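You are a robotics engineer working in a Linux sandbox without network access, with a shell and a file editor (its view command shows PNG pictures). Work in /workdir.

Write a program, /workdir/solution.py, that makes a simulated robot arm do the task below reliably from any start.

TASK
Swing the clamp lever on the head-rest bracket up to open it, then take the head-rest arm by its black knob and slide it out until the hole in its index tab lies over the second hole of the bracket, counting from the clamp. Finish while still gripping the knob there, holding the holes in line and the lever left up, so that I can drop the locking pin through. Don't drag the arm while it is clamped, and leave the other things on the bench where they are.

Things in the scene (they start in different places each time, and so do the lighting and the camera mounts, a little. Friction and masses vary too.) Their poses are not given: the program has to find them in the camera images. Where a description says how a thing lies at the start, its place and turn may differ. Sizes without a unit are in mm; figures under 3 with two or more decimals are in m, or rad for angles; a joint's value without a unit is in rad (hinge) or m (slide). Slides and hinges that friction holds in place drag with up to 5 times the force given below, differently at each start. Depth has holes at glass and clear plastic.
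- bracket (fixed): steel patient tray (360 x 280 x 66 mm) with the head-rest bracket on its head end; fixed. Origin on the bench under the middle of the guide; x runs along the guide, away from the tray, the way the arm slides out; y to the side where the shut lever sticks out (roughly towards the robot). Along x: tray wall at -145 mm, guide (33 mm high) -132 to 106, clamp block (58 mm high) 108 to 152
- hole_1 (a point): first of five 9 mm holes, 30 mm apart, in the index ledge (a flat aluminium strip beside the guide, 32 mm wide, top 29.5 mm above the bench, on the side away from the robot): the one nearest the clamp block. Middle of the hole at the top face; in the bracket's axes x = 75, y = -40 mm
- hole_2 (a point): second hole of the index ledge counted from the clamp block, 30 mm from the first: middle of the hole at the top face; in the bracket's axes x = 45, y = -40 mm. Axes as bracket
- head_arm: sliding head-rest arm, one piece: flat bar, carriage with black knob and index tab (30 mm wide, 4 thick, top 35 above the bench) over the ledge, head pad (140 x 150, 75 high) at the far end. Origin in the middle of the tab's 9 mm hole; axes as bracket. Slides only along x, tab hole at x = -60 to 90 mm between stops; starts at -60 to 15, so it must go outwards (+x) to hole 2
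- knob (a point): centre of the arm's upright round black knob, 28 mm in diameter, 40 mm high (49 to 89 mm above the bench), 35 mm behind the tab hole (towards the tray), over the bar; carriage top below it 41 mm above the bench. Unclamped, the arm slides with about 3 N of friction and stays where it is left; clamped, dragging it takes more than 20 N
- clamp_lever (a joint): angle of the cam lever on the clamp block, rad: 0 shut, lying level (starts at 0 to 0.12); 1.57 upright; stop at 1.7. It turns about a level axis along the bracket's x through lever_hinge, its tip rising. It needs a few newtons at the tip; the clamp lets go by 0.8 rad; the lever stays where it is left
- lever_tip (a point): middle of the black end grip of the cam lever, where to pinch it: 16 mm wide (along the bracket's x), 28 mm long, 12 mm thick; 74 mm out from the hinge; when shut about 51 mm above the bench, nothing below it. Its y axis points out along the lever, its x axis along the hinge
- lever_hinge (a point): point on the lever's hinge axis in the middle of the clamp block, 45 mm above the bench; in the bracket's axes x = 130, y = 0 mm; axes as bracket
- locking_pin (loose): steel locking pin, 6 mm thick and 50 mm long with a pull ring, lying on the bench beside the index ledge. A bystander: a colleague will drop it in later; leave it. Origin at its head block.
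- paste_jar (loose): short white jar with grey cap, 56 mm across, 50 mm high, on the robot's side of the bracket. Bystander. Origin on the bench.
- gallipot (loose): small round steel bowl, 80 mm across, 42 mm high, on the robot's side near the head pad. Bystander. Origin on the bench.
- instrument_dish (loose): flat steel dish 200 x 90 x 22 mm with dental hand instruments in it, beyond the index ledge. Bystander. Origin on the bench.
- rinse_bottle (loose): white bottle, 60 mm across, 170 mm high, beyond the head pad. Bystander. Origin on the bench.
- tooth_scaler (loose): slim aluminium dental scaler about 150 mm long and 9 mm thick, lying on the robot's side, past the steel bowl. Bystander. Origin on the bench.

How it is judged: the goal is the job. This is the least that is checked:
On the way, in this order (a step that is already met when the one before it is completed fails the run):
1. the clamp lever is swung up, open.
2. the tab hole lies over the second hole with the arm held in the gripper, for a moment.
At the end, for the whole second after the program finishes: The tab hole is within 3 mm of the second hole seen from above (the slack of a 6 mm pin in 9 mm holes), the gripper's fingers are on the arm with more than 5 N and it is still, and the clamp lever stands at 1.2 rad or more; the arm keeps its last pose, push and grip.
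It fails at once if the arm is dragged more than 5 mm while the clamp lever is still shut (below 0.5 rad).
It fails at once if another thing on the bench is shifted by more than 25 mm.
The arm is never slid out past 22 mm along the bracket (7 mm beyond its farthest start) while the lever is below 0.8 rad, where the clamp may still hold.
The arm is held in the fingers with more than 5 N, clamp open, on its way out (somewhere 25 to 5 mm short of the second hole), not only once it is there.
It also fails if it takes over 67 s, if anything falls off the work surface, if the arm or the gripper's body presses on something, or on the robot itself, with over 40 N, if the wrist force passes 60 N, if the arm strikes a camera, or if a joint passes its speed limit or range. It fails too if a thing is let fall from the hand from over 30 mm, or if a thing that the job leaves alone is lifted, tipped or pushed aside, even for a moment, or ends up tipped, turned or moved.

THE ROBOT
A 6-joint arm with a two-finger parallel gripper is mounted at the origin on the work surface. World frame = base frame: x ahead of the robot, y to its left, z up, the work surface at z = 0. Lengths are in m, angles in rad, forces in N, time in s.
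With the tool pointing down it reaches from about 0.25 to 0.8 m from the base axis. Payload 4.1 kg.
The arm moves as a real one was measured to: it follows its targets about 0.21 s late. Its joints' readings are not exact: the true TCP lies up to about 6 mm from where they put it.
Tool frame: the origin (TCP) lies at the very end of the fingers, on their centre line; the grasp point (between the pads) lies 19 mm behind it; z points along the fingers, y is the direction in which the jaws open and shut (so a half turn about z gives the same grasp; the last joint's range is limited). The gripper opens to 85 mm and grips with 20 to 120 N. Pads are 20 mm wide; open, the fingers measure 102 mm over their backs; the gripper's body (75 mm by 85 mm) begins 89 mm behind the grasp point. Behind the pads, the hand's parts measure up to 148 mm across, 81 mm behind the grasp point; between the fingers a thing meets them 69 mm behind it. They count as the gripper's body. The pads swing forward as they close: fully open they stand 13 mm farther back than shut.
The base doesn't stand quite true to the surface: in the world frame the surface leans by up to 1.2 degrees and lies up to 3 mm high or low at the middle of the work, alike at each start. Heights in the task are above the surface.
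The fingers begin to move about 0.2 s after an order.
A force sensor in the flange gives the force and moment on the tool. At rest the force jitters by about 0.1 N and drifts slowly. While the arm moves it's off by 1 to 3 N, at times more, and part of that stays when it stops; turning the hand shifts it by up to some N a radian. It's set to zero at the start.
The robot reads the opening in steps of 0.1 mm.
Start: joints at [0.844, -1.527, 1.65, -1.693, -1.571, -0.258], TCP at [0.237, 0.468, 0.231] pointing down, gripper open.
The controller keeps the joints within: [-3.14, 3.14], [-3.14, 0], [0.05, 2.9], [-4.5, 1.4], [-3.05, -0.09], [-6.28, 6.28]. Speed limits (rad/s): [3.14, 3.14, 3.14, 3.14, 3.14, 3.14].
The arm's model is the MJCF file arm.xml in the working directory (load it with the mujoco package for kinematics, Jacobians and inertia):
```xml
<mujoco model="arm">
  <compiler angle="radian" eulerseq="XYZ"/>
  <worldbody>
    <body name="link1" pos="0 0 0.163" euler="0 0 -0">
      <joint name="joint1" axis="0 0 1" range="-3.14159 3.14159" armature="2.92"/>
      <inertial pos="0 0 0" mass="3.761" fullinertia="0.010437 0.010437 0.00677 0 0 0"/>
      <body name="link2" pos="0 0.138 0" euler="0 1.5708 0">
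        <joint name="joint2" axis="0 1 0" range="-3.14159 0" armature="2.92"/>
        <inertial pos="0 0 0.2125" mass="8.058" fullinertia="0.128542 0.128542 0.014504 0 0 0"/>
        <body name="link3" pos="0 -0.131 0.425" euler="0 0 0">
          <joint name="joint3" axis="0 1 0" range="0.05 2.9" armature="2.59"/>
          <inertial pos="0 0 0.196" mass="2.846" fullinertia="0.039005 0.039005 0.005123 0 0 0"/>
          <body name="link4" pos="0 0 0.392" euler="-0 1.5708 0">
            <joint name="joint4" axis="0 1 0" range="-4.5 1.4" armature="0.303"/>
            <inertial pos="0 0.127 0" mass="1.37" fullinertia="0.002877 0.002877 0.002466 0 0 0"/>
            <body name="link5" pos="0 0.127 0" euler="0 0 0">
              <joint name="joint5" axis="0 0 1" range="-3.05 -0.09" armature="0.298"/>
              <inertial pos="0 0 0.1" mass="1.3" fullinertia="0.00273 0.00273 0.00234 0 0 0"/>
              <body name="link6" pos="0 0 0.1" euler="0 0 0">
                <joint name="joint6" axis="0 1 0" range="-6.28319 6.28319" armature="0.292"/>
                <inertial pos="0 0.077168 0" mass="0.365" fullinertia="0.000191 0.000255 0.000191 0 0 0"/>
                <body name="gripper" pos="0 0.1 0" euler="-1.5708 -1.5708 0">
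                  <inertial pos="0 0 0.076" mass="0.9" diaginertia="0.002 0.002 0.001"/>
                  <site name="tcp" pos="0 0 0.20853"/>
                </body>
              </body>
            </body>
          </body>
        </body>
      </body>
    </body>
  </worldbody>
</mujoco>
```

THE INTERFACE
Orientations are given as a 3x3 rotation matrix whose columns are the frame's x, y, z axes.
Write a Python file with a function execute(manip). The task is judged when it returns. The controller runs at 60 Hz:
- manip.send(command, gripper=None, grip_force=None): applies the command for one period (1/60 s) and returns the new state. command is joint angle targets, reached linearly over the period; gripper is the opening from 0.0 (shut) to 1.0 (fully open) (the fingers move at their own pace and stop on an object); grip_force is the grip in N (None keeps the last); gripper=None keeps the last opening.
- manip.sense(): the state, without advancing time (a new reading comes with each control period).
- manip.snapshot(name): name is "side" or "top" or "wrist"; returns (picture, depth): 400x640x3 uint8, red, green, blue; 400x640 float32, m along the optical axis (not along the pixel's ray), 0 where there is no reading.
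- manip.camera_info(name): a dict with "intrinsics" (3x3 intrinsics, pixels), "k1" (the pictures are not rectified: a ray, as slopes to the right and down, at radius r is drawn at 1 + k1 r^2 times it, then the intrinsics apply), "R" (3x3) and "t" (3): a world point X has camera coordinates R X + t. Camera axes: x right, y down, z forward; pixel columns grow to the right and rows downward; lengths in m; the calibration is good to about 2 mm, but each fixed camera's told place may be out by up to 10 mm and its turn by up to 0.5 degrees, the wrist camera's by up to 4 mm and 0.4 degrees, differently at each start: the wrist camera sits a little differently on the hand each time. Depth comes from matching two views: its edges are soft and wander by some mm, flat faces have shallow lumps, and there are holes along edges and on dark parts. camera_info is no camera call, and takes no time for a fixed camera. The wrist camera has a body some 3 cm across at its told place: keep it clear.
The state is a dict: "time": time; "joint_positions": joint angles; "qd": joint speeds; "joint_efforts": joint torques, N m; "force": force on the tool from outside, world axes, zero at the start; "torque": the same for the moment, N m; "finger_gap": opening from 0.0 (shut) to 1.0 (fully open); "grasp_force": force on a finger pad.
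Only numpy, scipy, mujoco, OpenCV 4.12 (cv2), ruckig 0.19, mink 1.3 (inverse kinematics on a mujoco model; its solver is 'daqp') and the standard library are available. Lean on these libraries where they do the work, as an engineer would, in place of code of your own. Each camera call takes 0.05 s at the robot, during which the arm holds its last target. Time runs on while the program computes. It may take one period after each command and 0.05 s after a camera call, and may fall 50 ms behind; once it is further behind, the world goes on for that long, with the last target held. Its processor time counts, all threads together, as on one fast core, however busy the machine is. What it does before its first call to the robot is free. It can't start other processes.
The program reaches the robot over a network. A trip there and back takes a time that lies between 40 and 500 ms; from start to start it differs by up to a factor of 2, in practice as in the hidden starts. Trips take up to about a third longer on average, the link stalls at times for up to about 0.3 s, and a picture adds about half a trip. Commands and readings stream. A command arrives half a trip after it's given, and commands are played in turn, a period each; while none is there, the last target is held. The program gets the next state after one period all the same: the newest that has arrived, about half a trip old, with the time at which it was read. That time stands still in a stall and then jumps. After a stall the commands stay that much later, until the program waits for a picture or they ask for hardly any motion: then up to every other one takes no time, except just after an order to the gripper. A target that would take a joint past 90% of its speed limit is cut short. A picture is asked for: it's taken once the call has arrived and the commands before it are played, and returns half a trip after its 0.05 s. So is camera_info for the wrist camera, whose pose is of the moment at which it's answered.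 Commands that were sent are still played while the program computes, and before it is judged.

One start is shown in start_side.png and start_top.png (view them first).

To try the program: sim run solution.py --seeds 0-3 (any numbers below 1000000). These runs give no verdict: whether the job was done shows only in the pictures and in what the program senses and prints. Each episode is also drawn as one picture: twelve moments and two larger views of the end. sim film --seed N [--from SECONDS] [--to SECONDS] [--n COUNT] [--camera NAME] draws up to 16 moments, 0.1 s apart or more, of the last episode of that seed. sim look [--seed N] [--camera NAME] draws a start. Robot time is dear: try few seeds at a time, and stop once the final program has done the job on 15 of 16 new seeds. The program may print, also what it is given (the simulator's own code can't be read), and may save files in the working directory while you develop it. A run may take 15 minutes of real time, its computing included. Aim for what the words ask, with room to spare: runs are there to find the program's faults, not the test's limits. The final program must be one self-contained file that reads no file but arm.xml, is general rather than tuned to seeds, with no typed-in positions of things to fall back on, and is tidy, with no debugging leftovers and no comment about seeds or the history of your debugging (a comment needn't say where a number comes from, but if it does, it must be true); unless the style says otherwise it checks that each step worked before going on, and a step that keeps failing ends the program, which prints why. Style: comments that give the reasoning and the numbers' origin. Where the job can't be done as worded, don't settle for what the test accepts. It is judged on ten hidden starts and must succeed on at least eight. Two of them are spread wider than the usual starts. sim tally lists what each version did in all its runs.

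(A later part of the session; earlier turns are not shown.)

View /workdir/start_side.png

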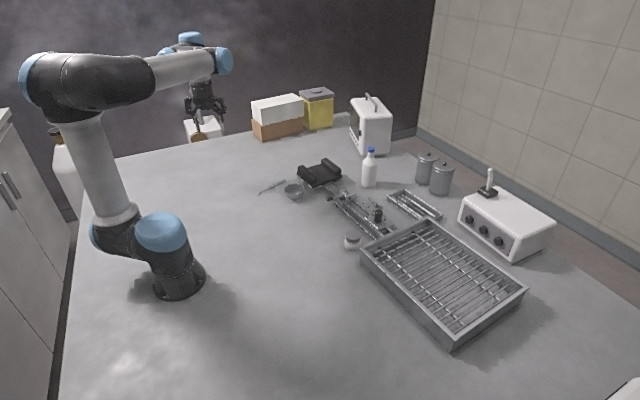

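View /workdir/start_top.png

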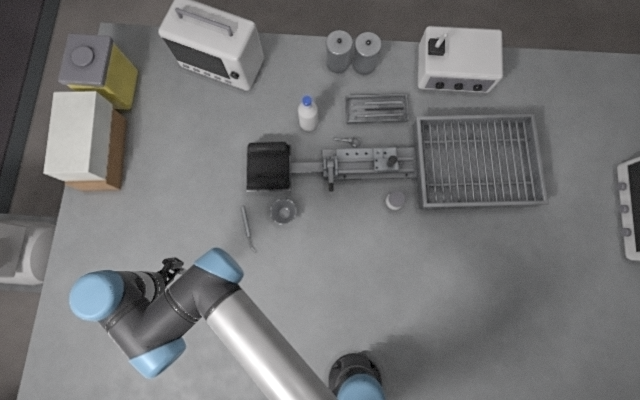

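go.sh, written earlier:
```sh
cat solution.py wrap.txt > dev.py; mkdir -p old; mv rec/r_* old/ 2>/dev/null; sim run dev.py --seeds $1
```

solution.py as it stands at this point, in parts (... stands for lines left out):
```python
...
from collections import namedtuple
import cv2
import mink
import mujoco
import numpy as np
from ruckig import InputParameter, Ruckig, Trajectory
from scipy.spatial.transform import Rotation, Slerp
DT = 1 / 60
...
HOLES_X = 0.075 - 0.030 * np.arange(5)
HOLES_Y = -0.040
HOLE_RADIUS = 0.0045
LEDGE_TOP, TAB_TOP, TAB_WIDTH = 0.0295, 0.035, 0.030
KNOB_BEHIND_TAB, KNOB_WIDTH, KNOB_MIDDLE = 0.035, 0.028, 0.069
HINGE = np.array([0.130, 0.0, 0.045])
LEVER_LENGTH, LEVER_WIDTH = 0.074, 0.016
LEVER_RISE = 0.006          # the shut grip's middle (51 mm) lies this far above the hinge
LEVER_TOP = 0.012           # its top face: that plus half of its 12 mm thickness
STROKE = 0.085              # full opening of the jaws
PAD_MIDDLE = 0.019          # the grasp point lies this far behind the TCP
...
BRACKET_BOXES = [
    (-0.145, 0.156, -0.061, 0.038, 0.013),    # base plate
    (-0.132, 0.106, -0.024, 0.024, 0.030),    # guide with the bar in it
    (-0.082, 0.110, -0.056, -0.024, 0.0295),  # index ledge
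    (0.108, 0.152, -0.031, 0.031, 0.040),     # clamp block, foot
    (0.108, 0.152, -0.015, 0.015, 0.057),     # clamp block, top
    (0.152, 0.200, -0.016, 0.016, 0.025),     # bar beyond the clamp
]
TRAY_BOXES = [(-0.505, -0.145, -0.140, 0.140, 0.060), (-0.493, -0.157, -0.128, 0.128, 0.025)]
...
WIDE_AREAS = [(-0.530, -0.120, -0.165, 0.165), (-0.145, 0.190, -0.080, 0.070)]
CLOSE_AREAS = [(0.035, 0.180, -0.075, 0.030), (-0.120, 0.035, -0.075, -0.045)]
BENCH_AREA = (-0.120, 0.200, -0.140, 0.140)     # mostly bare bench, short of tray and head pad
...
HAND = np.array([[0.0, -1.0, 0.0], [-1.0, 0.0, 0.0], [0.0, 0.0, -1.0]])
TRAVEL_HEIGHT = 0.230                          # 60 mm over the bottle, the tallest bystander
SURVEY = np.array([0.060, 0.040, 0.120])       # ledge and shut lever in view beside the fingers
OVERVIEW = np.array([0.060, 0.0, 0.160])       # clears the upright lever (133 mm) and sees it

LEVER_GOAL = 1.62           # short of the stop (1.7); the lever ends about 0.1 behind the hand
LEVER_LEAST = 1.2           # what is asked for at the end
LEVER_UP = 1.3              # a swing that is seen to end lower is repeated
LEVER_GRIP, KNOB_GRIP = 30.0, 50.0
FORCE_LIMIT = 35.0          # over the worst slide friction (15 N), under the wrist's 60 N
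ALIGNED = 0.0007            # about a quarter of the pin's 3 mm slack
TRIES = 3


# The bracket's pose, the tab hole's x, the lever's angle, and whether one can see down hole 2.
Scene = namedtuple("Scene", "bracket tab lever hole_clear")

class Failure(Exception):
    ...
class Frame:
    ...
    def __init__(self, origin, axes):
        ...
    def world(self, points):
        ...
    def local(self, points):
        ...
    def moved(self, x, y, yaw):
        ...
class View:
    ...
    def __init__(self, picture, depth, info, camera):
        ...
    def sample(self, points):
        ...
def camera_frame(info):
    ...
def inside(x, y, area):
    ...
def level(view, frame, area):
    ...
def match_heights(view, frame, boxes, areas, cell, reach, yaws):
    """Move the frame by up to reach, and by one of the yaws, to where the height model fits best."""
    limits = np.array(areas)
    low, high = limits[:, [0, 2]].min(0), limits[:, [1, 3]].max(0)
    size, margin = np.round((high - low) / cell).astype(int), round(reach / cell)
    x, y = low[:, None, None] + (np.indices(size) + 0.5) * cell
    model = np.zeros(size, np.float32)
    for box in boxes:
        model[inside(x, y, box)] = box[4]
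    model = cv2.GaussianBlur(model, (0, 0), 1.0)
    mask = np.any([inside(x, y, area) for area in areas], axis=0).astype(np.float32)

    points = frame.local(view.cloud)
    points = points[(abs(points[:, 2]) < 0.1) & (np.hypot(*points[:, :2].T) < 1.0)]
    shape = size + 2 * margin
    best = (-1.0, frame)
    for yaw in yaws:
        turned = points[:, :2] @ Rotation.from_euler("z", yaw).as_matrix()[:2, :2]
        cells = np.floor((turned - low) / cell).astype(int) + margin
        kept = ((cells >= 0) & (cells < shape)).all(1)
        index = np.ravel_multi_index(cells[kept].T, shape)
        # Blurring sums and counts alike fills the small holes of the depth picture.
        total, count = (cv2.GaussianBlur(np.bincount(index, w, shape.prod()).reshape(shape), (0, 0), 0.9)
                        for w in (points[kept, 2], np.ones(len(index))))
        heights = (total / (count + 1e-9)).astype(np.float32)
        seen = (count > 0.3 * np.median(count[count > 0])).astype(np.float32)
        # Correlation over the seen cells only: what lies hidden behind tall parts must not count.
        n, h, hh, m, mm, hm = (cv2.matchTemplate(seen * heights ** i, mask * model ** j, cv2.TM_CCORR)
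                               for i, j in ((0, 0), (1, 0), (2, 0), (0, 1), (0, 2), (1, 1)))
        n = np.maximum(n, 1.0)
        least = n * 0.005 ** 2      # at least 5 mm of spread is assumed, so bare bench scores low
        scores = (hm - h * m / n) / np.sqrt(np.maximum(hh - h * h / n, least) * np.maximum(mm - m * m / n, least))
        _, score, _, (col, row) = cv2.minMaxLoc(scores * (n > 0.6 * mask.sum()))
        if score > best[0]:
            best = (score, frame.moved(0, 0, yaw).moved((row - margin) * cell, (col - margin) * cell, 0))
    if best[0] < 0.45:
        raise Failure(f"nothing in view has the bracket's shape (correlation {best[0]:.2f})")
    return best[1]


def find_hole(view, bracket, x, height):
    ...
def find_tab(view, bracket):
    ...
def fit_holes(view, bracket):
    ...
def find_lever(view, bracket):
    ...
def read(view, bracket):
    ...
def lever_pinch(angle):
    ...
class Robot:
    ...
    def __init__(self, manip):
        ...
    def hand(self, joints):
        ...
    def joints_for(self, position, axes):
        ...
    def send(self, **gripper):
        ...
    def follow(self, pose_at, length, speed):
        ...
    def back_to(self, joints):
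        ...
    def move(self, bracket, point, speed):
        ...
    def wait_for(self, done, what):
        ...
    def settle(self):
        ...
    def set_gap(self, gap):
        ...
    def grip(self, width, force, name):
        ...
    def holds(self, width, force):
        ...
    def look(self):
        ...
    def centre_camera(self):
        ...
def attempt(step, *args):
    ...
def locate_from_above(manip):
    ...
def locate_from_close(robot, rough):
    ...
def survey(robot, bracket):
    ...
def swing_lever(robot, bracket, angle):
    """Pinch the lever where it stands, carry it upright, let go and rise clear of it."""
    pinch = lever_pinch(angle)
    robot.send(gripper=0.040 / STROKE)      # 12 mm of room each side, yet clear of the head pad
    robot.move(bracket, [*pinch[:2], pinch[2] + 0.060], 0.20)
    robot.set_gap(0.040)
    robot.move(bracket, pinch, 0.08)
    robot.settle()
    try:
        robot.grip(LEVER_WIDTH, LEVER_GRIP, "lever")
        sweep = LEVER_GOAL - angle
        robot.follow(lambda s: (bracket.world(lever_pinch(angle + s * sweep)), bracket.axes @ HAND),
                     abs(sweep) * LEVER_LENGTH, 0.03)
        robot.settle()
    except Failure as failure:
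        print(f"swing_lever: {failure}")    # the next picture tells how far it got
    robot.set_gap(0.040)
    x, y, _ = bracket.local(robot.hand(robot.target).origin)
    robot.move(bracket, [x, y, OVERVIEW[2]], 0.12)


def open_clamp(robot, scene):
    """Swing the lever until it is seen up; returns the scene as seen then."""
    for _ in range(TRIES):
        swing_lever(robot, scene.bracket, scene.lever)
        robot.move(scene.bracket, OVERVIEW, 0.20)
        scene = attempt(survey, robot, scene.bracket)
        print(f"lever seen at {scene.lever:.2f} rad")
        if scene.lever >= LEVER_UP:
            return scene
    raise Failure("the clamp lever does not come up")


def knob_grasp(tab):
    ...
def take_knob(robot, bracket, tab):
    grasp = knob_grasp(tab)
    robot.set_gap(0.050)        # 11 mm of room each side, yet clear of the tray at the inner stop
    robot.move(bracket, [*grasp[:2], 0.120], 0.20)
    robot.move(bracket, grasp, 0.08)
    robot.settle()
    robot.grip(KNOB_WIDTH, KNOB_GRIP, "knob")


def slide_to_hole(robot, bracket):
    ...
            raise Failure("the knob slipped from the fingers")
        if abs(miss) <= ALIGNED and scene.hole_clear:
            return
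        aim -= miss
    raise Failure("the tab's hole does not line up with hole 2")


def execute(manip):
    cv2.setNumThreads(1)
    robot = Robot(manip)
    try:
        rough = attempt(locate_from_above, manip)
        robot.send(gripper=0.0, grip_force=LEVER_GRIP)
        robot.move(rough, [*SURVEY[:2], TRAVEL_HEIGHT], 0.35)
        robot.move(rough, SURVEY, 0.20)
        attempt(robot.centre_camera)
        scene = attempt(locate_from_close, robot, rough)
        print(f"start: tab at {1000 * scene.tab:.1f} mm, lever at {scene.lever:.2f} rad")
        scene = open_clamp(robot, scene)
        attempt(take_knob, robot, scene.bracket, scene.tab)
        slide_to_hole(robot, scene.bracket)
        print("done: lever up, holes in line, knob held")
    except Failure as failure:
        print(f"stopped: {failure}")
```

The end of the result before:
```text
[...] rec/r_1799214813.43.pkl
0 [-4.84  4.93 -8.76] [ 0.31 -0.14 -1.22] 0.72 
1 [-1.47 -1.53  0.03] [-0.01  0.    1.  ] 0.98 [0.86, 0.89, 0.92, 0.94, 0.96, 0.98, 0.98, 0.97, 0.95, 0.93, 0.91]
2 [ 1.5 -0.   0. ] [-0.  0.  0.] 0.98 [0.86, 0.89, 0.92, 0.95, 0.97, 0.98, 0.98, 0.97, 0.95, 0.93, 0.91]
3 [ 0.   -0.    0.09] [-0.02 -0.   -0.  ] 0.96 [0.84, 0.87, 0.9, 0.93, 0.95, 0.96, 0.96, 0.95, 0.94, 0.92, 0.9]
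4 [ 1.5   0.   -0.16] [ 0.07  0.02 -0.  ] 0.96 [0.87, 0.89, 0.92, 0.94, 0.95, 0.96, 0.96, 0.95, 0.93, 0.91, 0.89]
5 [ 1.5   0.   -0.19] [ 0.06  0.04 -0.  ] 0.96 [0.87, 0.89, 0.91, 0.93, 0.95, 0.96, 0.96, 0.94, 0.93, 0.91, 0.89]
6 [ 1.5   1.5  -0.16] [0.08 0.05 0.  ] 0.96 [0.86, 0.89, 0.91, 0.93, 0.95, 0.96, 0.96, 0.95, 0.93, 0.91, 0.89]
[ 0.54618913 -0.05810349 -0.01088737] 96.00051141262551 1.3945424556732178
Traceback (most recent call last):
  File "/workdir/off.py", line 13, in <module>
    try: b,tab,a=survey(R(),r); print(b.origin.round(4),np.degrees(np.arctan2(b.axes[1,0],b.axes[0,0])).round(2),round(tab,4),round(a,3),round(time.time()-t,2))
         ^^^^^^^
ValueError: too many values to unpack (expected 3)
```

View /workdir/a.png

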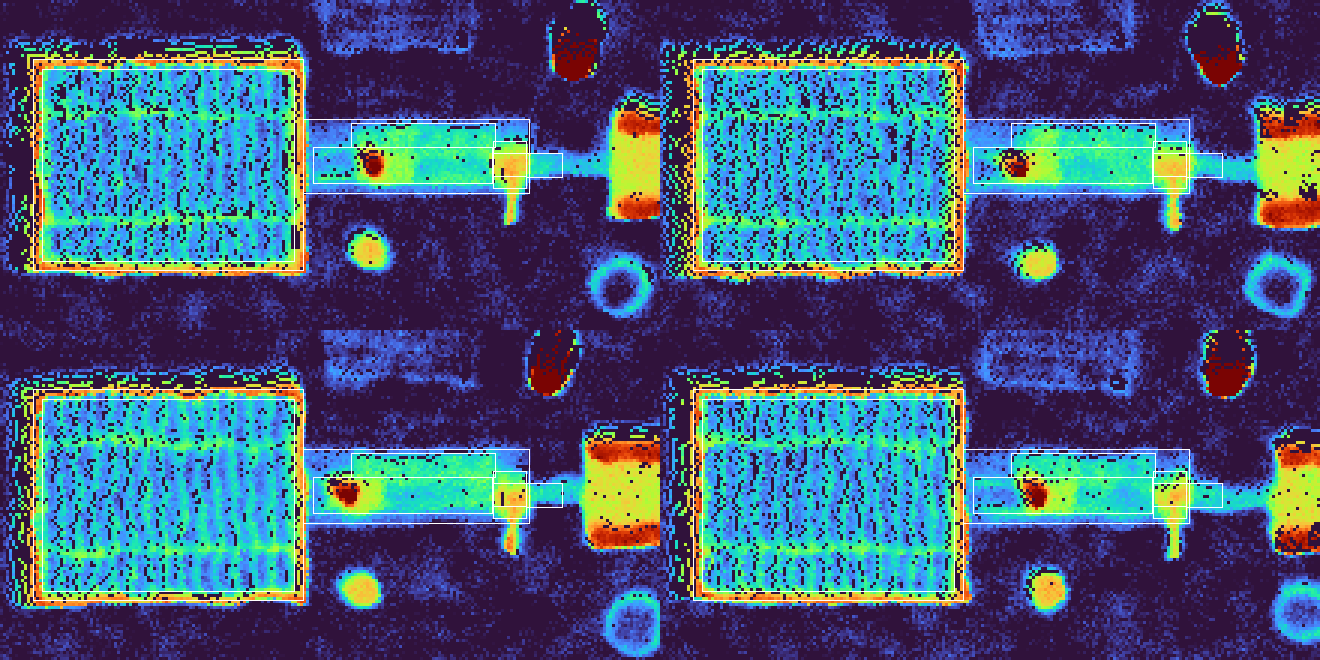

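```bash
cd /workdir; python - <<'E'
s=open('solution.py').read()
def rep(a,b):
    global s
    assert s.count(a)==1,a
    s=s.replace(a,b)
rep('''    robot.set_gap(0.040)
    x, y, _ = bracket.local(robot.hand(robot.target).origin)
    robot.move(bracket, [x, y, OVERVIEW[2]], 0.12)
''','''

def let_go_and_survey(robot, bracket, gap):
    """Open the fingers, rise straight up so that they brush nothing, and look at the result."""
    robot.set_gap(gap)
    x, y, _ = bracket.local(robot.hand(robot.target).origin)
    robot.move(bracket, [x, y, OVERVIEW[2]], 0.12)
    robot.move(bracket, OVERVIEW, 0.20)
    return attempt(survey, robot, bracket)
''')
rep('''where it stands, carry it upright, let go and rise clear of it.''','''where it stands and carry it upright.''')
rep('''        robot.move(scene.bracket, OVERVIEW, 0.20)
        scene = attempt(survey, robot, scene.bracket)
''','''        scene = let_go_and_survey(robot, scene.bracket, LEVER_GAP)
''')
rep("robot.send(gripper=0.040 / STROKE)      # 12 mm of room each side, yet clear of the head pad","robot.send(gripper=LEVER_GAP / STROKE)")
rep("robot.set_gap(0.040)","robot.set_gap(LEVER_GAP)")
rep("robot.set_gap(0.050)        # 11 mm of room each side, yet clear of the tray at the inner stop","robot.set_gap(KNOB_GAP)")
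rep("LEVER_GRIP, KNOB_GRIP = 30.0, 50.0\n","""LEVER_GAP = 0.040           # 12 mm of room each side, yet clear of the head pad
KNOB_GAP = 0.050            # 11 mm of room each side, yet clear of the tray at the inner stop
LEVER_GRIP = 30.0           # N; light, so that the lever can pivot between the pads
KNOB_GRIP = 50.0            # N; over three times the worst slide friction (5 x 3 N)
""")
rep("# over the worst slide friction (15 N), under the wrist's 60 N","# N; over the worst slide friction, well under the wrist's 60 N")
rep("ALIGNED = 0.0007 ","ALIGNED = 0.0008 ")
rep('''def execute(''','''def position_arm(robot, scene):
    """Grip the knob and line the holes up; after a failure start again from a fresh picture."""
    for tries_left in reversed(range(TRIES)):
        try:
            take_knob(robot, scene.bracket, scene.tab)
            return slide_to_hole(robot, scene.bracket)
        except Failure as failure:
            if not tries_left:
                raise
            print(f"position_arm: {failure}; trying again")
        scene = let_go_and_survey(robot, scene.bracket, KNOB_GAP)
        if scene.lever < LEVER_UP:
            scene = open_clamp(robot, scene)


def execute(''')
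rep('''        scene = open_clamp(robot, scene)
        attempt(take_knob, robot, scene.bracket, scene.tab)
        slide_to_hole(robot, scene.bracket)
''','''        position_arm(robot, open_clamp(robot, scene))
''')
rep("        robot.send(gripper=0.0, grip_force=LEVER_GRIP)\n","        robot.send(gripper=0.0, grip_force=LEVER_GRIP)      # shut on the way, for centre_camera\n")
rep("    if best[0] < 0.45:\n","    if best[0] < 0.45:      # true fits score about 0.7 from above and over 0.9 from close by\n")
open('solution.py','w').write(s)
E
sh go.sh 100-105 | grep -v drawn; python summ.py
```

View /workdir/a.png

```text
seed 100: ran (27.57 s, 1.02 s of it while the program computed)
  peaks (forces smoothed over 0.04 s; joint_speed as a share of its limit): {'wrist_N': 18.22, 'joint_speed': 0.23}
  printed:
    start: tab at 13.0 mm, lever at 0.04 rad
    lever seen at 1.49 rad
    tab +0.0 mm from hole 2, way through clear, lever at 1.50 rad
    done: lever up, holes in line, knob held
seed 101: ran (28.34 s, 0.97 s of it while the program computed)
  peaks (forces smoothed over 0.04 s; joint_speed as a share of its limit): {'wrist_N': 22.33, 'joint_speed': 0.26}
  printed:
    start: tab at -38.6 mm, lever at 0.09 rad
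    lever seen at 1.49 rad
    tab +0.6 mm from hole 2, way through clear, lever at 1.48 rad
    done: lever up, holes in line, knob held
seed 102: ran (27.56 s, 0.82 s of it while the program computed)
  peaks (forces smoothed over 0.04 s; joint_speed as a share of its limit): {'wrist_N': 18.48, 'joint_speed': 0.24}
  printed:
    start: tab at -8.6 mm, lever at 0.03 rad
    lever seen at 1.49 rad
    tab -0.4 mm from hole 2, way through clear, lever at 1.50 rad
    done: lever up, holes in line, knob held
seed 103: ran (28.04 s, 0.99 s of it while the program computed)
  peaks (forces smoothed over 0.04 s; joint_speed as a share of its limit): {'wrist_N': 17.97, 'joint_speed': 0.25}
  printed:
    start: tab at 3.2 mm, lever at -0.00 rad
    lever seen at 1.49 rad
    tab -0.2 mm from hole 2, way through clear, lever at 1.49 rad
    done: lever up, holes in line, knob held
seed 104: ran (28.87 s, 1.02 s of it while the program computed)
  peaks (forces smoothed over 0.04 s; joint_speed as a share of its limit): {'wrist_N': 17.04, 'joint_speed': 0.25}
  printed:
    start: tab at -32.4 mm, lever at 0.07 rad
    lever seen at 1.49 rad
    tab -0.4 mm from hole 2, way through clear, lever at 1.49 rad
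    done: lever up, holes in line, knob held
seed 105: ran (28.68 s, 1.06 s of it while the program computed)
  peaks (forces smoothed over 0.04 s; joint_speed as a share of its limit): {'wrist_N': 14.33, 'joint_speed': 0.23}
  printed:
    start: tab at -30.8 mm, lever at -0.00 rad
    lever seen at 1.50 rad
    tab +0.6 mm from hole 2, way through clear, lever at 1.52 rad
    done: lever up, holes in line, knob held
6 run
82.09 tab0 3 lever F [ 2.8 13.6 16.9] knob F [ 3.6  8.3 12.4] end [-2.8  1.   4.7] free [1.6 1.9 1.5] gap 25.3 scores [0.94, 0.93, 0.89, 0.92, 0.94] dark [0.2 0.4] tcp [ 9.4 -0.2 54.4]
83.15 tab0 13 lever F [ 6.5 11.9 16.8] knob F [ 3.7  7.3 16.6] end [-3.   3.7  8. ] free [1.7 1.2 1.6] gap 25.2 scores [0.93, 0.92, 0.92, 0.91, 0.95] dark [0.2 0.4] tcp [ 9.9 -0.6 54.7]
83.23 tab0 -39 lever F [ 3.8 15.  20.7] knob F [ 3.8 11.2 11. ] end [ -3.4 -10.5  -1.4] free [2.1 1.9 2.2] gap 25.2 scores [0.94, 0.91, 0.91, 0.91, 0.92] dark [0.4 0.6] tcp [ 9.1 -1.4 54.9]
83.33 tab0 -9 lever F [ 8.3 11.8 16.4] knob F [ 3.6  7.  17.3] end [-2.9 -1.   5.5] free [1.6 1.3 2.5] gap 25.7 scores [0.88, 0.92, 0.9, 0.92, 0.92] dark [0.2 0.6] tcp [ 9.3 -0.6 54.3]
26.09 tab0 -32 lever F [ 5.3 10.8 15.8] knob F [ 3.9  8.1 15.3] end [-2.7 -3.4  4.2] free [1.7 1.4 1.9] gap 25.2 scores [0.96, 0.93, 0.93, 0.92, 0.9] dark [-0.4  0.4] tcp [ 9.  -0.9 54.5]
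26.75 tab0 -31 lever F [ 4.2  9.8 13.8] knob F [ 6.3  8.8 14.9] end [-2.6 -8.5 -0.5] free [2.5 1.1 1.8] gap 25.2 scores [0.97, 0.94, 0.96, 0.96, 0.95] dark [0.4 0.6] tcp [ 9.2 -1.3 54.8]
```

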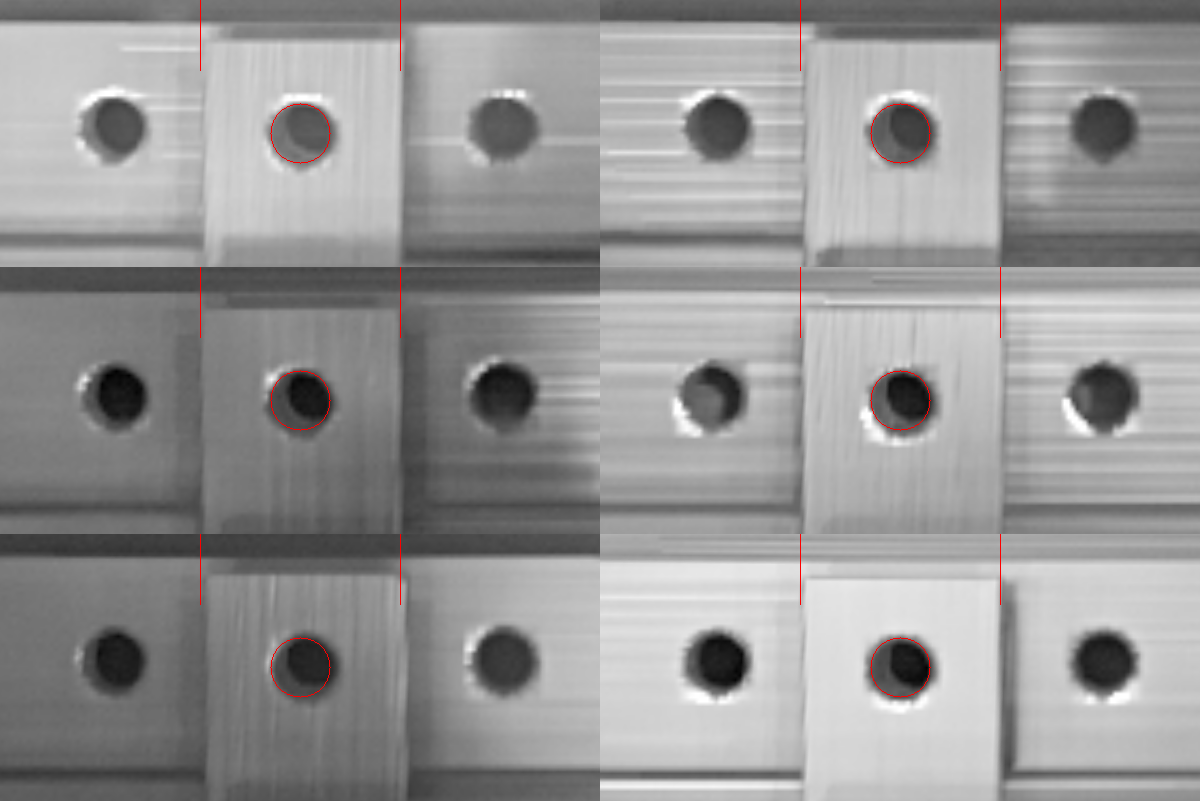

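```bash
cd /workdir; cat > mg.py <<'E'
import pickle,glob
from solution import *
for f in sorted(glob.glob('rec/r_*')):
    log,sn,vs,fr=pickle.load(open(f,'rb')); out=[]
    for i,o,B in fr:
        v=View(*vs[i][:3],Frame(*vs[i][3:])); b=Frame(o,B)
        x,y,z=(b.local(v.cloud)-HINGE).T; r,be=np.hypot(y,z),np.arctan2(z,y)
        on=(abs(x)<.006)&(r>.045)&(r<.092)&(be>-.05)&(be<2)
        P=b.local(v.cloud); k=(abs(P[:,1]+.05)<.003)&(P[:,0]>.065)&(P[:,0]<.1)
        out.append((int(on.sum()),round(float(np.median(P[k,2]))*1e3,1)))
    print(out, np.degrees(np.arctan2(B[1,0],B[0,0])).round(1), o.round(3))
E
python mg.py; sed -n 1,75p solution.py; sed -n '/^# -* the job/,$p' solution.py; awk 'length>120' solution.py
```

```text
[(701, 29.5), (447, 29.6), (1035, 29.4)] 79.3 [ 0.584 -0.111  0.002]
[(708, 29.4), (366, 29.4), (851, 29.3)] 61.2 [0.528 0.027 0.003]
[(777, 29.4), (425, 29.6), (988, 29.3)] 111.2 [ 0.557 -0.048  0.004]
[(757, 29.6), (460, 29.7), (1009, 29.6)] 82.7 [ 0.494  0.063 -0.003]
[(807, 29.5), (432, 29.5), (721, 29.4)] 85.7 [ 0.539 -0.048  0.003]
[(578, 29.4), (384, 29.4), (994, 29.3)] 97.4 [0.588 0.048 0.002]
"""Open the head-rest clamp, then slide the arm by its knob until its tab is over hole 2.

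1. The top camera finds the bracket roughly; the wrist camera then finds it to about 1 mm.
2. The lever's grip is pinched with the jaws along the hinge and carried round its arc. The
   hand stays upright and the grip pivots between the pads: turning the hand through the full
   quarter turn would fold the wrist against the robot's base or swing it towards the bottle.
3. Once a picture shows the lever up, the knob is gripped and slid out. The tab is measured
   against the ledge's holes within one picture, so the robot's own errors drop out.

Lengths are in m. Positions are in the bracket's axes unless they are called world.
"""
from collections import namedtuple

import cv2
import mink
import mujoco
import numpy as np
from ruckig import InputParameter, Ruckig, Trajectory
from scipy.spatial.transform import Rotation, Slerp

DT = 1 / 60

# Geometry from the task description.
HOLES_X = 0.075 - 0.030 * np.arange(5)
HOLES_Y = -0.040
HOLE_RADIUS = 0.0045
LEDGE_TOP, TAB_TOP, TAB_WIDTH = 0.0295, 0.035, 0.030
KNOB_BEHIND_TAB, KNOB_WIDTH, KNOB_MIDDLE = 0.035, 0.028, 0.069
HINGE = np.array([0.130, 0.0, 0.045])
LEVER_LENGTH, LEVER_WIDTH = 0.074, 0.016
LEVER_RISE = 0.006          # the shut grip's middle (51 mm) lies this far above the hinge
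LEVER_TOP = 0.012           # its top face: that plus half of its 12 mm thickness
STROKE = 0.085              # full opening of the jaws
PAD_MIDDLE = 0.019          # the grasp point lies this far behind the TCP

# Height models: boxes (x0, x1, y0, y1, top), later ones drawn over earlier ones. What the task
# description leaves out (base plate, tray rim and rack, widths) is read off depth pictures.
BRACKET_BOXES = [
    (-0.145, 0.156, -0.061, 0.038, 0.013),    # base plate
    (-0.132, 0.106, -0.024, 0.024, 0.030),    # guide with the bar in it
    (-0.082, 0.110, -0.056, -0.024, 0.0295),  # index ledge
    (0.108, 0.152, -0.031, 0.031, 0.040),     # clamp block, foot
    (0.108, 0.152, -0.015, 0.015, 0.057),     # clamp block, top
    (0.152, 0.200, -0.016, 0.016, 0.025),     # bar beyond the clamp
]
TRAY_BOXES = [(-0.505, -0.145, -0.140, 0.140, 0.060), (-0.493, -0.157, -0.128, 0.128, 0.025)]
# Areas (x0, x1, y0, y1) in which the models are compared. The close one omits the carriage.
WIDE_AREAS = [(-0.530, -0.120, -0.165, 0.165), (-0.145, 0.190, -0.080, 0.070)]
CLOSE_AREAS = [(0.035, 0.180, -0.075, 0.030), (-0.120, 0.035, -0.075, -0.045)]
BENCH_AREA = (-0.120, 0.200, -0.140, 0.140)     # mostly bare bench, short of tray and head pad

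# Hand upright, jaws along the guide, wrist camera on the ledge's side where it sees the holes.
HAND = np.array([[0.0, -1.0, 0.0], [-1.0, 0.0, 0.0], [0.0, 0.0, -1.0]])
TRAVEL_HEIGHT = 0.230                          # 60 mm over the bottle, the tallest bystander
SURVEY = np.array([0.060, 0.040, 0.120])       # ledge and shut lever in view beside the fingers
OVERVIEW = np.array([0.060, 0.0, 0.160])       # clears the upright lever (133 mm) and sees it

LEVER_GOAL = 1.62           # short of the stop (1.7); the lever ends about 0.1 behind the hand
LEVER_LEAST = 1.2           # what is asked for at the end
LEVER_UP = 1.3              # a swing that is seen to end lower is repeated
LEVER_GAP = 0.040           # 12 mm of room each side, yet clear of the head pad
KNOB_GAP = 0.050            # 11 mm of room each side, yet clear of the tray at the inner stop
LEVER_GRIP = 30.0           # N; light, so that the lever can pivot between the pads
KNOB_GRIP = 50.0            # N; over three times the worst slide friction (5 x 3 N)
FORCE_LIMIT = 35.0          # N; over the worst slide friction, well under the wrist's 60 N
ALIGNED = 0.0008            # about a quarter of the pin's 3 mm slack
TRIES = 3


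# The bracket's pose, the tab hole's x, the lever's angle, and whether one can see down hole 2.
Scene = namedtuple("Scene", "bracket tab lever hole_clear")


class Failure(Exception):
    """A step did not work; the message says why."""
# ---------------------------------------------------------------- the job

def attempt(step, *args):
    """Run a step, again if it fails; its last failure is passed on."""
    for _ in range(TRIES - 1):
        try:
            return step(*args)
        except Failure as failure:
            print(f"{step.__name__}: {failure}; trying again")
    return step(*args)


def locate_from_above(manip):
    info = manip.camera_info("top")
    view = View(*manip.snapshot("top"), info, camera_frame(info))
    # Search the middle of the arm's reach. The lever points roughly at the robot, so the
    # bracket's x is roughly the world's y.
    ahead = Frame([0.525, 0.0, 0.0], np.eye(3)).moved(0, 0, np.pi / 2)
    bench = level(view, ahead, (-0.5, 0.5, -0.3, 0.3))
    return match_heights(view, bench, TRAY_BOXES + BRACKET_BOXES, WIDE_AREAS, 0.005, 0.3,
                         np.radians(np.arange(-50, 51, 2)))


def locate_from_close(robot, rough):
    """The bracket's shape tells which hole is which; the holes then give its exact pose."""
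    view = robot.look()
    bracket = match_heights(view, level(view, rough, BENCH_AREA), BRACKET_BOXES, CLOSE_AREAS, 0.0015, 0.040,
                            np.radians(np.arange(-5, 6)))
    return read(view, bracket)


def survey(robot, bracket):
    """Measure again from where the hand now is: the arm's error differs from place to place."""
    view = robot.look()
    return read(view, level(view, bracket, BENCH_AREA))


def swing_lever(robot, bracket, angle):
    """Pinch the lever where it stands and carry it upright."""
    pinch = lever_pinch(angle)
    robot.send(gripper=LEVER_GAP / STROKE)
    robot.move(bracket, [*pinch[:2], pinch[2] + 0.060], 0.20)
    robot.set_gap(LEVER_GAP)
    robot.move(bracket, pinch, 0.08)
    robot.settle()
    try:
        robot.grip(LEVER_WIDTH, LEVER_GRIP, "lever")
        sweep = LEVER_GOAL - angle
        robot.follow(lambda s: (bracket.world(lever_pinch(angle + s * sweep)), bracket.axes @ HAND),
                     abs(sweep) * LEVER_LENGTH, 0.03)
        robot.settle()
    except Failure as failure:
        print(f"swing_lever: {failure}")    # the next picture tells how far it got


def let_go_and_survey(robot, bracket, gap):
    """Open the fingers, rise straight up so that they brush nothing, and look at the result."""
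    robot.set_gap(gap)
    x, y, _ = bracket.local(robot.hand(robot.target).origin)
    robot.move(bracket, [x, y, OVERVIEW[2]], 0.12)
    robot.move(bracket, OVERVIEW, 0.20)
    return attempt(survey, robot, bracket)


def open_clamp(robot, scene):
    """Swing the lever until it is seen up; returns the scene as seen then."""
    for _ in range(TRIES):
        swing_lever(robot, scene.bracket, scene.lever)
        scene = let_go_and_survey(robot, scene.bracket, LEVER_GAP)
        print(f"lever seen at {scene.lever:.2f} rad")
        if scene.lever >= LEVER_UP:
            return scene
    raise Failure("the clamp lever does not come up")


def knob_grasp(tab):
    """TCP on the knob, 4 mm above the centred grasp so the fingertips clear the carriage by 13 mm."""
    return np.array([tab - KNOB_BEHIND_TAB, 0.0, KNOB_MIDDLE - PAD_MIDDLE + 0.004])


def take_knob(robot, bracket, tab):
    grasp = knob_grasp(tab)
    robot.set_gap(KNOB_GAP)
    robot.move(bracket, [*grasp[:2], 0.120], 0.20)
    robot.move(bracket, grasp, 0.08)
    robot.settle()
    robot.grip(KNOB_WIDTH, KNOB_GRIP, "knob")


def slide_to_hole(robot, bracket):
    """Slide out to hole 2, then take out what flex and the grasp's offset have left."""
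    aim = HOLES_X[1]
    for speed in (0.04, 0.01, 0.01, 0.01, 0.01):
        robot.move(bracket, knob_grasp(aim), speed)
        scene = attempt(survey, robot, bracket)
        miss = scene.tab - HOLES_X[1]
        print(f"tab {1000 * miss:+.1f} mm from hole 2, way through {'clear' if scene.hole_clear else 'not seen'}, "
              f"lever at {scene.lever:.2f} rad")
        if scene.lever < LEVER_LEAST:
            raise Failure("the clamp lever has dropped")
        if not robot.holds(KNOB_WIDTH, KNOB_GRIP / 2):
            raise Failure("the knob slipped from the fingers")
        if abs(miss) <= ALIGNED and scene.hole_clear:
            return
        aim -= miss
    raise Failure("the tab's hole does not line up with hole 2")


def position_arm(robot, scene):
    """Grip the knob and line the holes up; after a failure start again from a fresh picture."""
    for tries_left in reversed(range(TRIES)):
        try:
            take_knob(robot, scene.bracket, scene.tab)
            return slide_to_hole(robot, scene.bracket)
        except Failure as failure:
            if not tries_left:
                raise
            print(f"position_arm: {failure}; trying again")
        scene = let_go_and_survey(robot, scene.bracket, KNOB_GAP)
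        if scene.lever < LEVER_UP:
            scene = open_clamp(robot, scene)


def execute(manip):
    cv2.setNumThreads(1)
    robot = Robot(manip)
    try:
        rough = attempt(locate_from_above, manip)
        robot.send(gripper=0.0, grip_force=LEVER_GRIP)      # shut on the way, for centre_camera
        robot.move(rough, [*SURVEY[:2], TRAVEL_HEIGHT], 0.35)
        robot.move(rough, SURVEY, 0.20)
        attempt(robot.centre_camera)
        scene = attempt(locate_from_close, robot, rough)
        print(f"start: tab at {1000 * scene.tab:.1f} mm, lever at {scene.lever:.2f} rad")
        position_arm(robot, open_clamp(robot, scene))
        print("done: lever up, holes in line, knob held")
    except Failure as failure:
        print(f"stopped: {failure}")
```

```bash
cd /workdir; sim run solution.py --seeds 106-110 > r1.txt; cat r1.txt
```

```text
seed 106: ran (26.32 s, 0.87 s of it while the program computed)
  peaks (forces smoothed over 0.04 s; joint_speed as a share of its limit): {'wrist_N': 13.39, 'joint_speed': 0.23}
  printed:
    start: tab at 12.0 mm, lever at -0.01 rad
    lever seen at 1.51 rad
    tab +0.0 mm from hole 2, way through clear, lever at 1.52 rad
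    done: lever up, holes in line, knob held
seed 107: ran (28.37 s, 0.76 s of it while the program computed)
  peaks (forces smoothed over 0.04 s; joint_speed as a share of its limit): {'wrist_N': 17.78, 'joint_speed': 0.28}
  printed:
    start: tab at -23.4 mm, lever at -0.01 rad
    lever seen at 1.49 rad
    tab +1.0 mm from hole 2, way through clear, lever at 1.48 rad
    tab +0.4 mm from hole 2, way through clear, lever at 1.48 rad
    done: lever up, holes in line, knob held
seed 108: ran (29.66 s, 0.97 s of it while the program computed)
  peaks (forces smoothed over 0.04 s; joint_speed as a share of its limit): {'wrist_N': 20.22, 'joint_speed': 0.25}
  printed:
    start: tab at -42.2 mm, lever at -0.02 rad
    lever seen at 1.46 rad
    tab +1.0 mm from hole 2, way through clear, lever at 1.47 rad
    tab +0.2 mm from hole 2, way through clear, lever at 1.47 rad
    done: lever up, holes in line, knob held
seed 109: ran (26.97 s, 1.07 s of it while the program computed)
  peaks (forces smoothed over 0.04 s; joint_speed as a share of its limit): {'wrist_N': 13.07, 'joint_speed': 0.23}
  printed:
    start: tab at -14.8 mm, lever at 0.00 rad
    lever seen at 1.51 rad
    tab -0.4 mm from hole 2, way through clear, lever at 1.52 rad
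    done: lever up, holes in line, knob held
seed 110: ran (27.02 s, 1.1 s of it while the program computed)
  peaks (forces smoothed over 0.04 s; joint_speed as a share of its limit): {'wrist_N': 17.61, 'joint_speed': 0.26}
  printed:
    start: tab at -42.4 mm, lever at 0.08 rad
    lever seen at 1.48 rad
    tab -0.4 mm from hole 2, way through clear, lever at 1.50 rad
    done: lever up, holes in line, knob held
seed 106 drawn, picture: /workdir/pics/film_19_106.png
seed 107 drawn, picture: /workdir/pics/film_19_107.png
seed 108 drawn, picture: /workdir/pics/film_19_108.png
seed 109 drawn, picture: /workdir/pics/film_19_109.png
seed 110 drawn, picture: /workdir/pics/film_19_110.png
5 run
```

```bash
cd /workdir; sim run solution.py --seeds 111-115; python -c "
import cv2,glob,numpy as np
I=[cv2.imread(glob.glob(f'pics/film_*_{s}.png')[0])[675:] for s in range(106,116)]
W=[cv2.resize(i[100:350,:420],None,fx=1.1,fy=1.1) for i in I]; W+= [W[0]*0]*2
cv2.imwrite('a.png',np.vstack([np.hstack(W[i:i+3]) for i in range(0,12,3)]))"; sim film --seed 108 --from 8 --to 26 --n 16 --camera wrist; sim tally
```

View /workdir/a.png

```text
seed 111: ran (26.66 s, 0.82 s of it while the program computed)
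  peaks (forces smoothed over 0.04 s; joint_speed as a share of its limit): {'wrist_N': 14.8, 'joint_speed': 0.25}
  printed:
    start: tab at -2.0 mm, lever at -0.02 rad
    lever seen at 1.49 rad
    tab +0.6 mm from hole 2, way through clear, lever at 1.49 rad
    done: lever up, holes in line, knob held
seed 112: ran (27.82 s, 1.12 s of it while the program computed)
  peaks (forces smoothed over 0.04 s; joint_speed as a share of its limit): {'wrist_N': 15.84, 'joint_speed': 0.26}
  printed:
    start: tab at -54.6 mm, lever at 0.03 rad
    lever seen at 1.49 rad
    tab +0.0 mm from hole 2, way through clear, lever at 1.51 rad
    done: lever up, holes in line, knob held
seed 113: ran (26.72 s, 0.8 s of it while the program computed)
  peaks (forces smoothed over 0.04 s; joint_speed as a share of its limit): {'wrist_N': 12.98, 'joint_speed': 0.24}
  printed:
    start: tab at -26.0 mm, lever at 0.10 rad
    lever seen at 1.52 rad
    tab +0.0 mm from hole 2, way through clear, lever at 1.53 rad
    done: lever up, holes in line, knob held
seed 114: ran (28.34 s, 0.89 s of it while the program computed)
  peaks (forces smoothed over 0.04 s; joint_speed as a share of its limit): {'wrist_N': 14.82, 'joint_speed': 0.24}
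  printed:
    start: tab at -14.8 mm, lever at 0.05 rad
    lever seen at 1.51 rad
    tab +1.0 mm from hole 2, way through clear, lever at 1.51 rad
    tab +0.6 mm from hole 2, way through clear, lever at 1.51 rad
    done: lever up, holes in line, knob held
seed 115: ran (28.07 s, 1.12 s of it while the program computed)
  peaks (forces smoothed over 0.04 s; joint_speed as a share of its limit): {'wrist_N': 16.82, 'joint_speed': 0.26}
  printed:
    start: tab at -61.0 mm, lever at 0.00 rad
    lever seen at 1.50 rad
    tab -0.2 mm from hole 2, way through clear, lever at 1.50 rad
    done: lever up, holes in line, knob held
seed 111 drawn, picture: /workdir/pics/film_24_111.png
seed 112 drawn, picture: /workdir/pics/film_24_112.png
seed 113 drawn, picture: /workdir/pics/film_24_113.png
seed 114 drawn, picture: /workdir/pics/film_24_114.png
seed 115 drawn, picture: /workdir/pics/film_24_115.png
5 run
picture: /workdir/pics/part_0_108.png
version 1, grab.py: 1 runs, on seeds 0; peak wrist force 0 N, highest fall 0 mm, largest shift of a thing to be left alone 0 mm
version 2, grab.py: 2 runs, on seeds 0-1; peak wrist force 1 N, highest fall 0 mm, largest shift of a thing to be left alone 0 mm
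version 3, dev.py: 1 runs, on seeds 0; peak wrist force 20 N, highest fall 0 mm, largest shift of a thing to be left alone 0 mm
version 4, dev.py: 4 runs, on seeds 1-4; peak wrist force 18 N, highest fall 0 mm, largest shift of a thing to be left alone 0 mm
version 5, dev.py: 6 runs, on seeds 100-105; peak wrist force 22 N, highest fall 0 mm, largest shift of a thing to be left alone 0 mm
version 6, solution.py as it stands: 10 runs, on seeds 106-115; peak wrist force 20 N, highest fall 0 mm, largest shift of a thing to be left alone 0 mm
```

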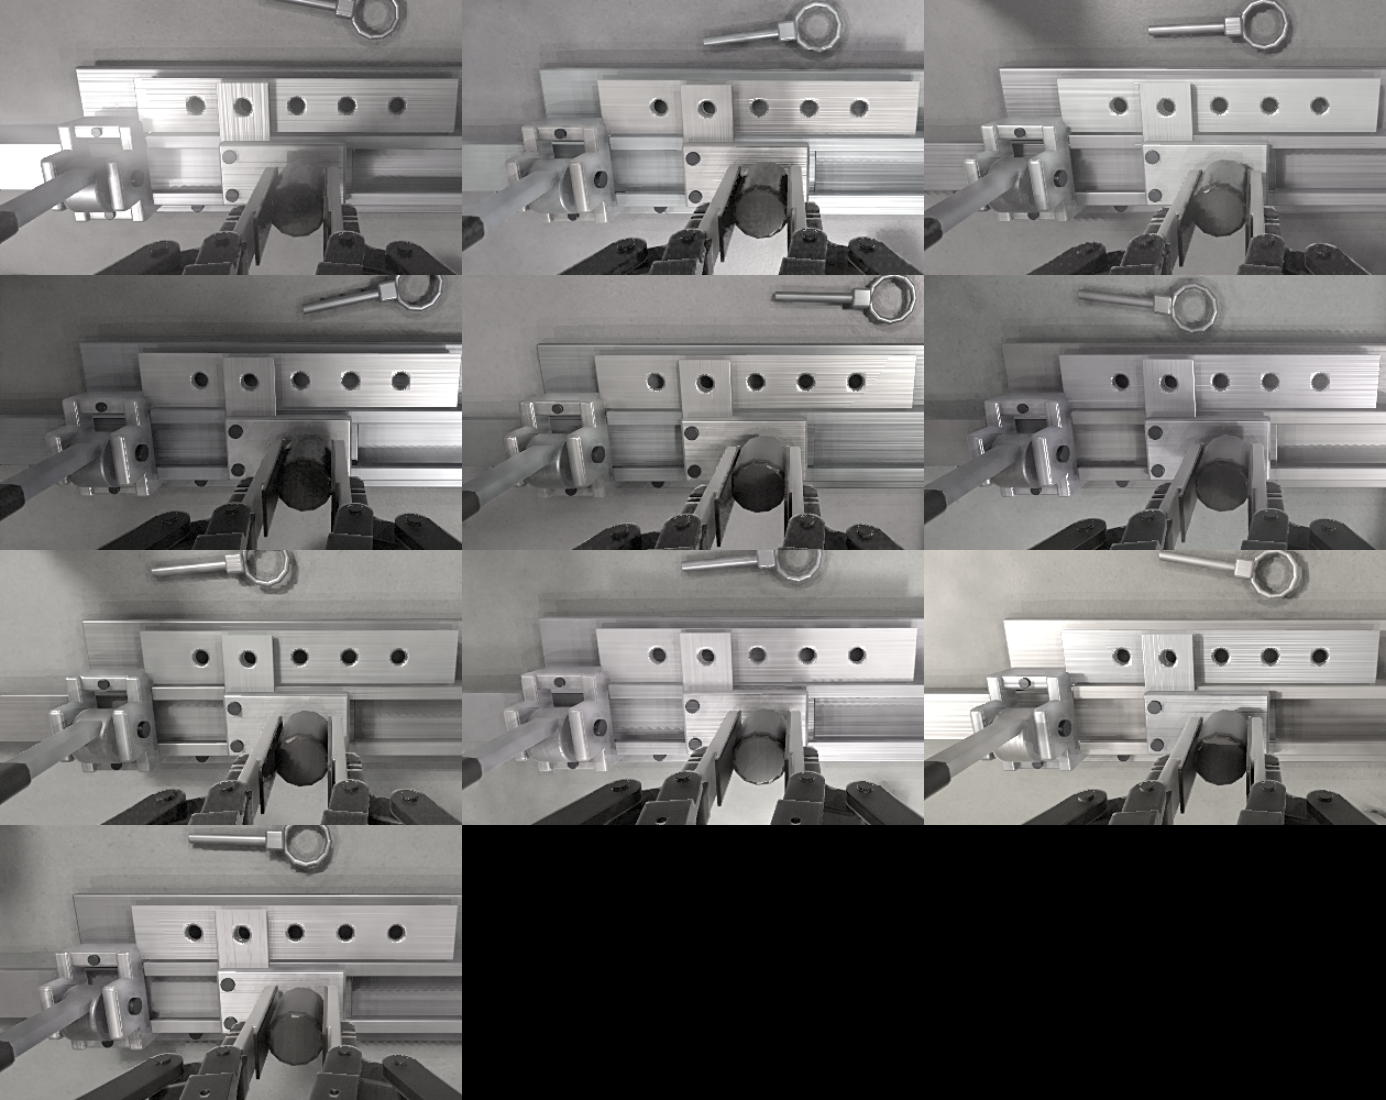

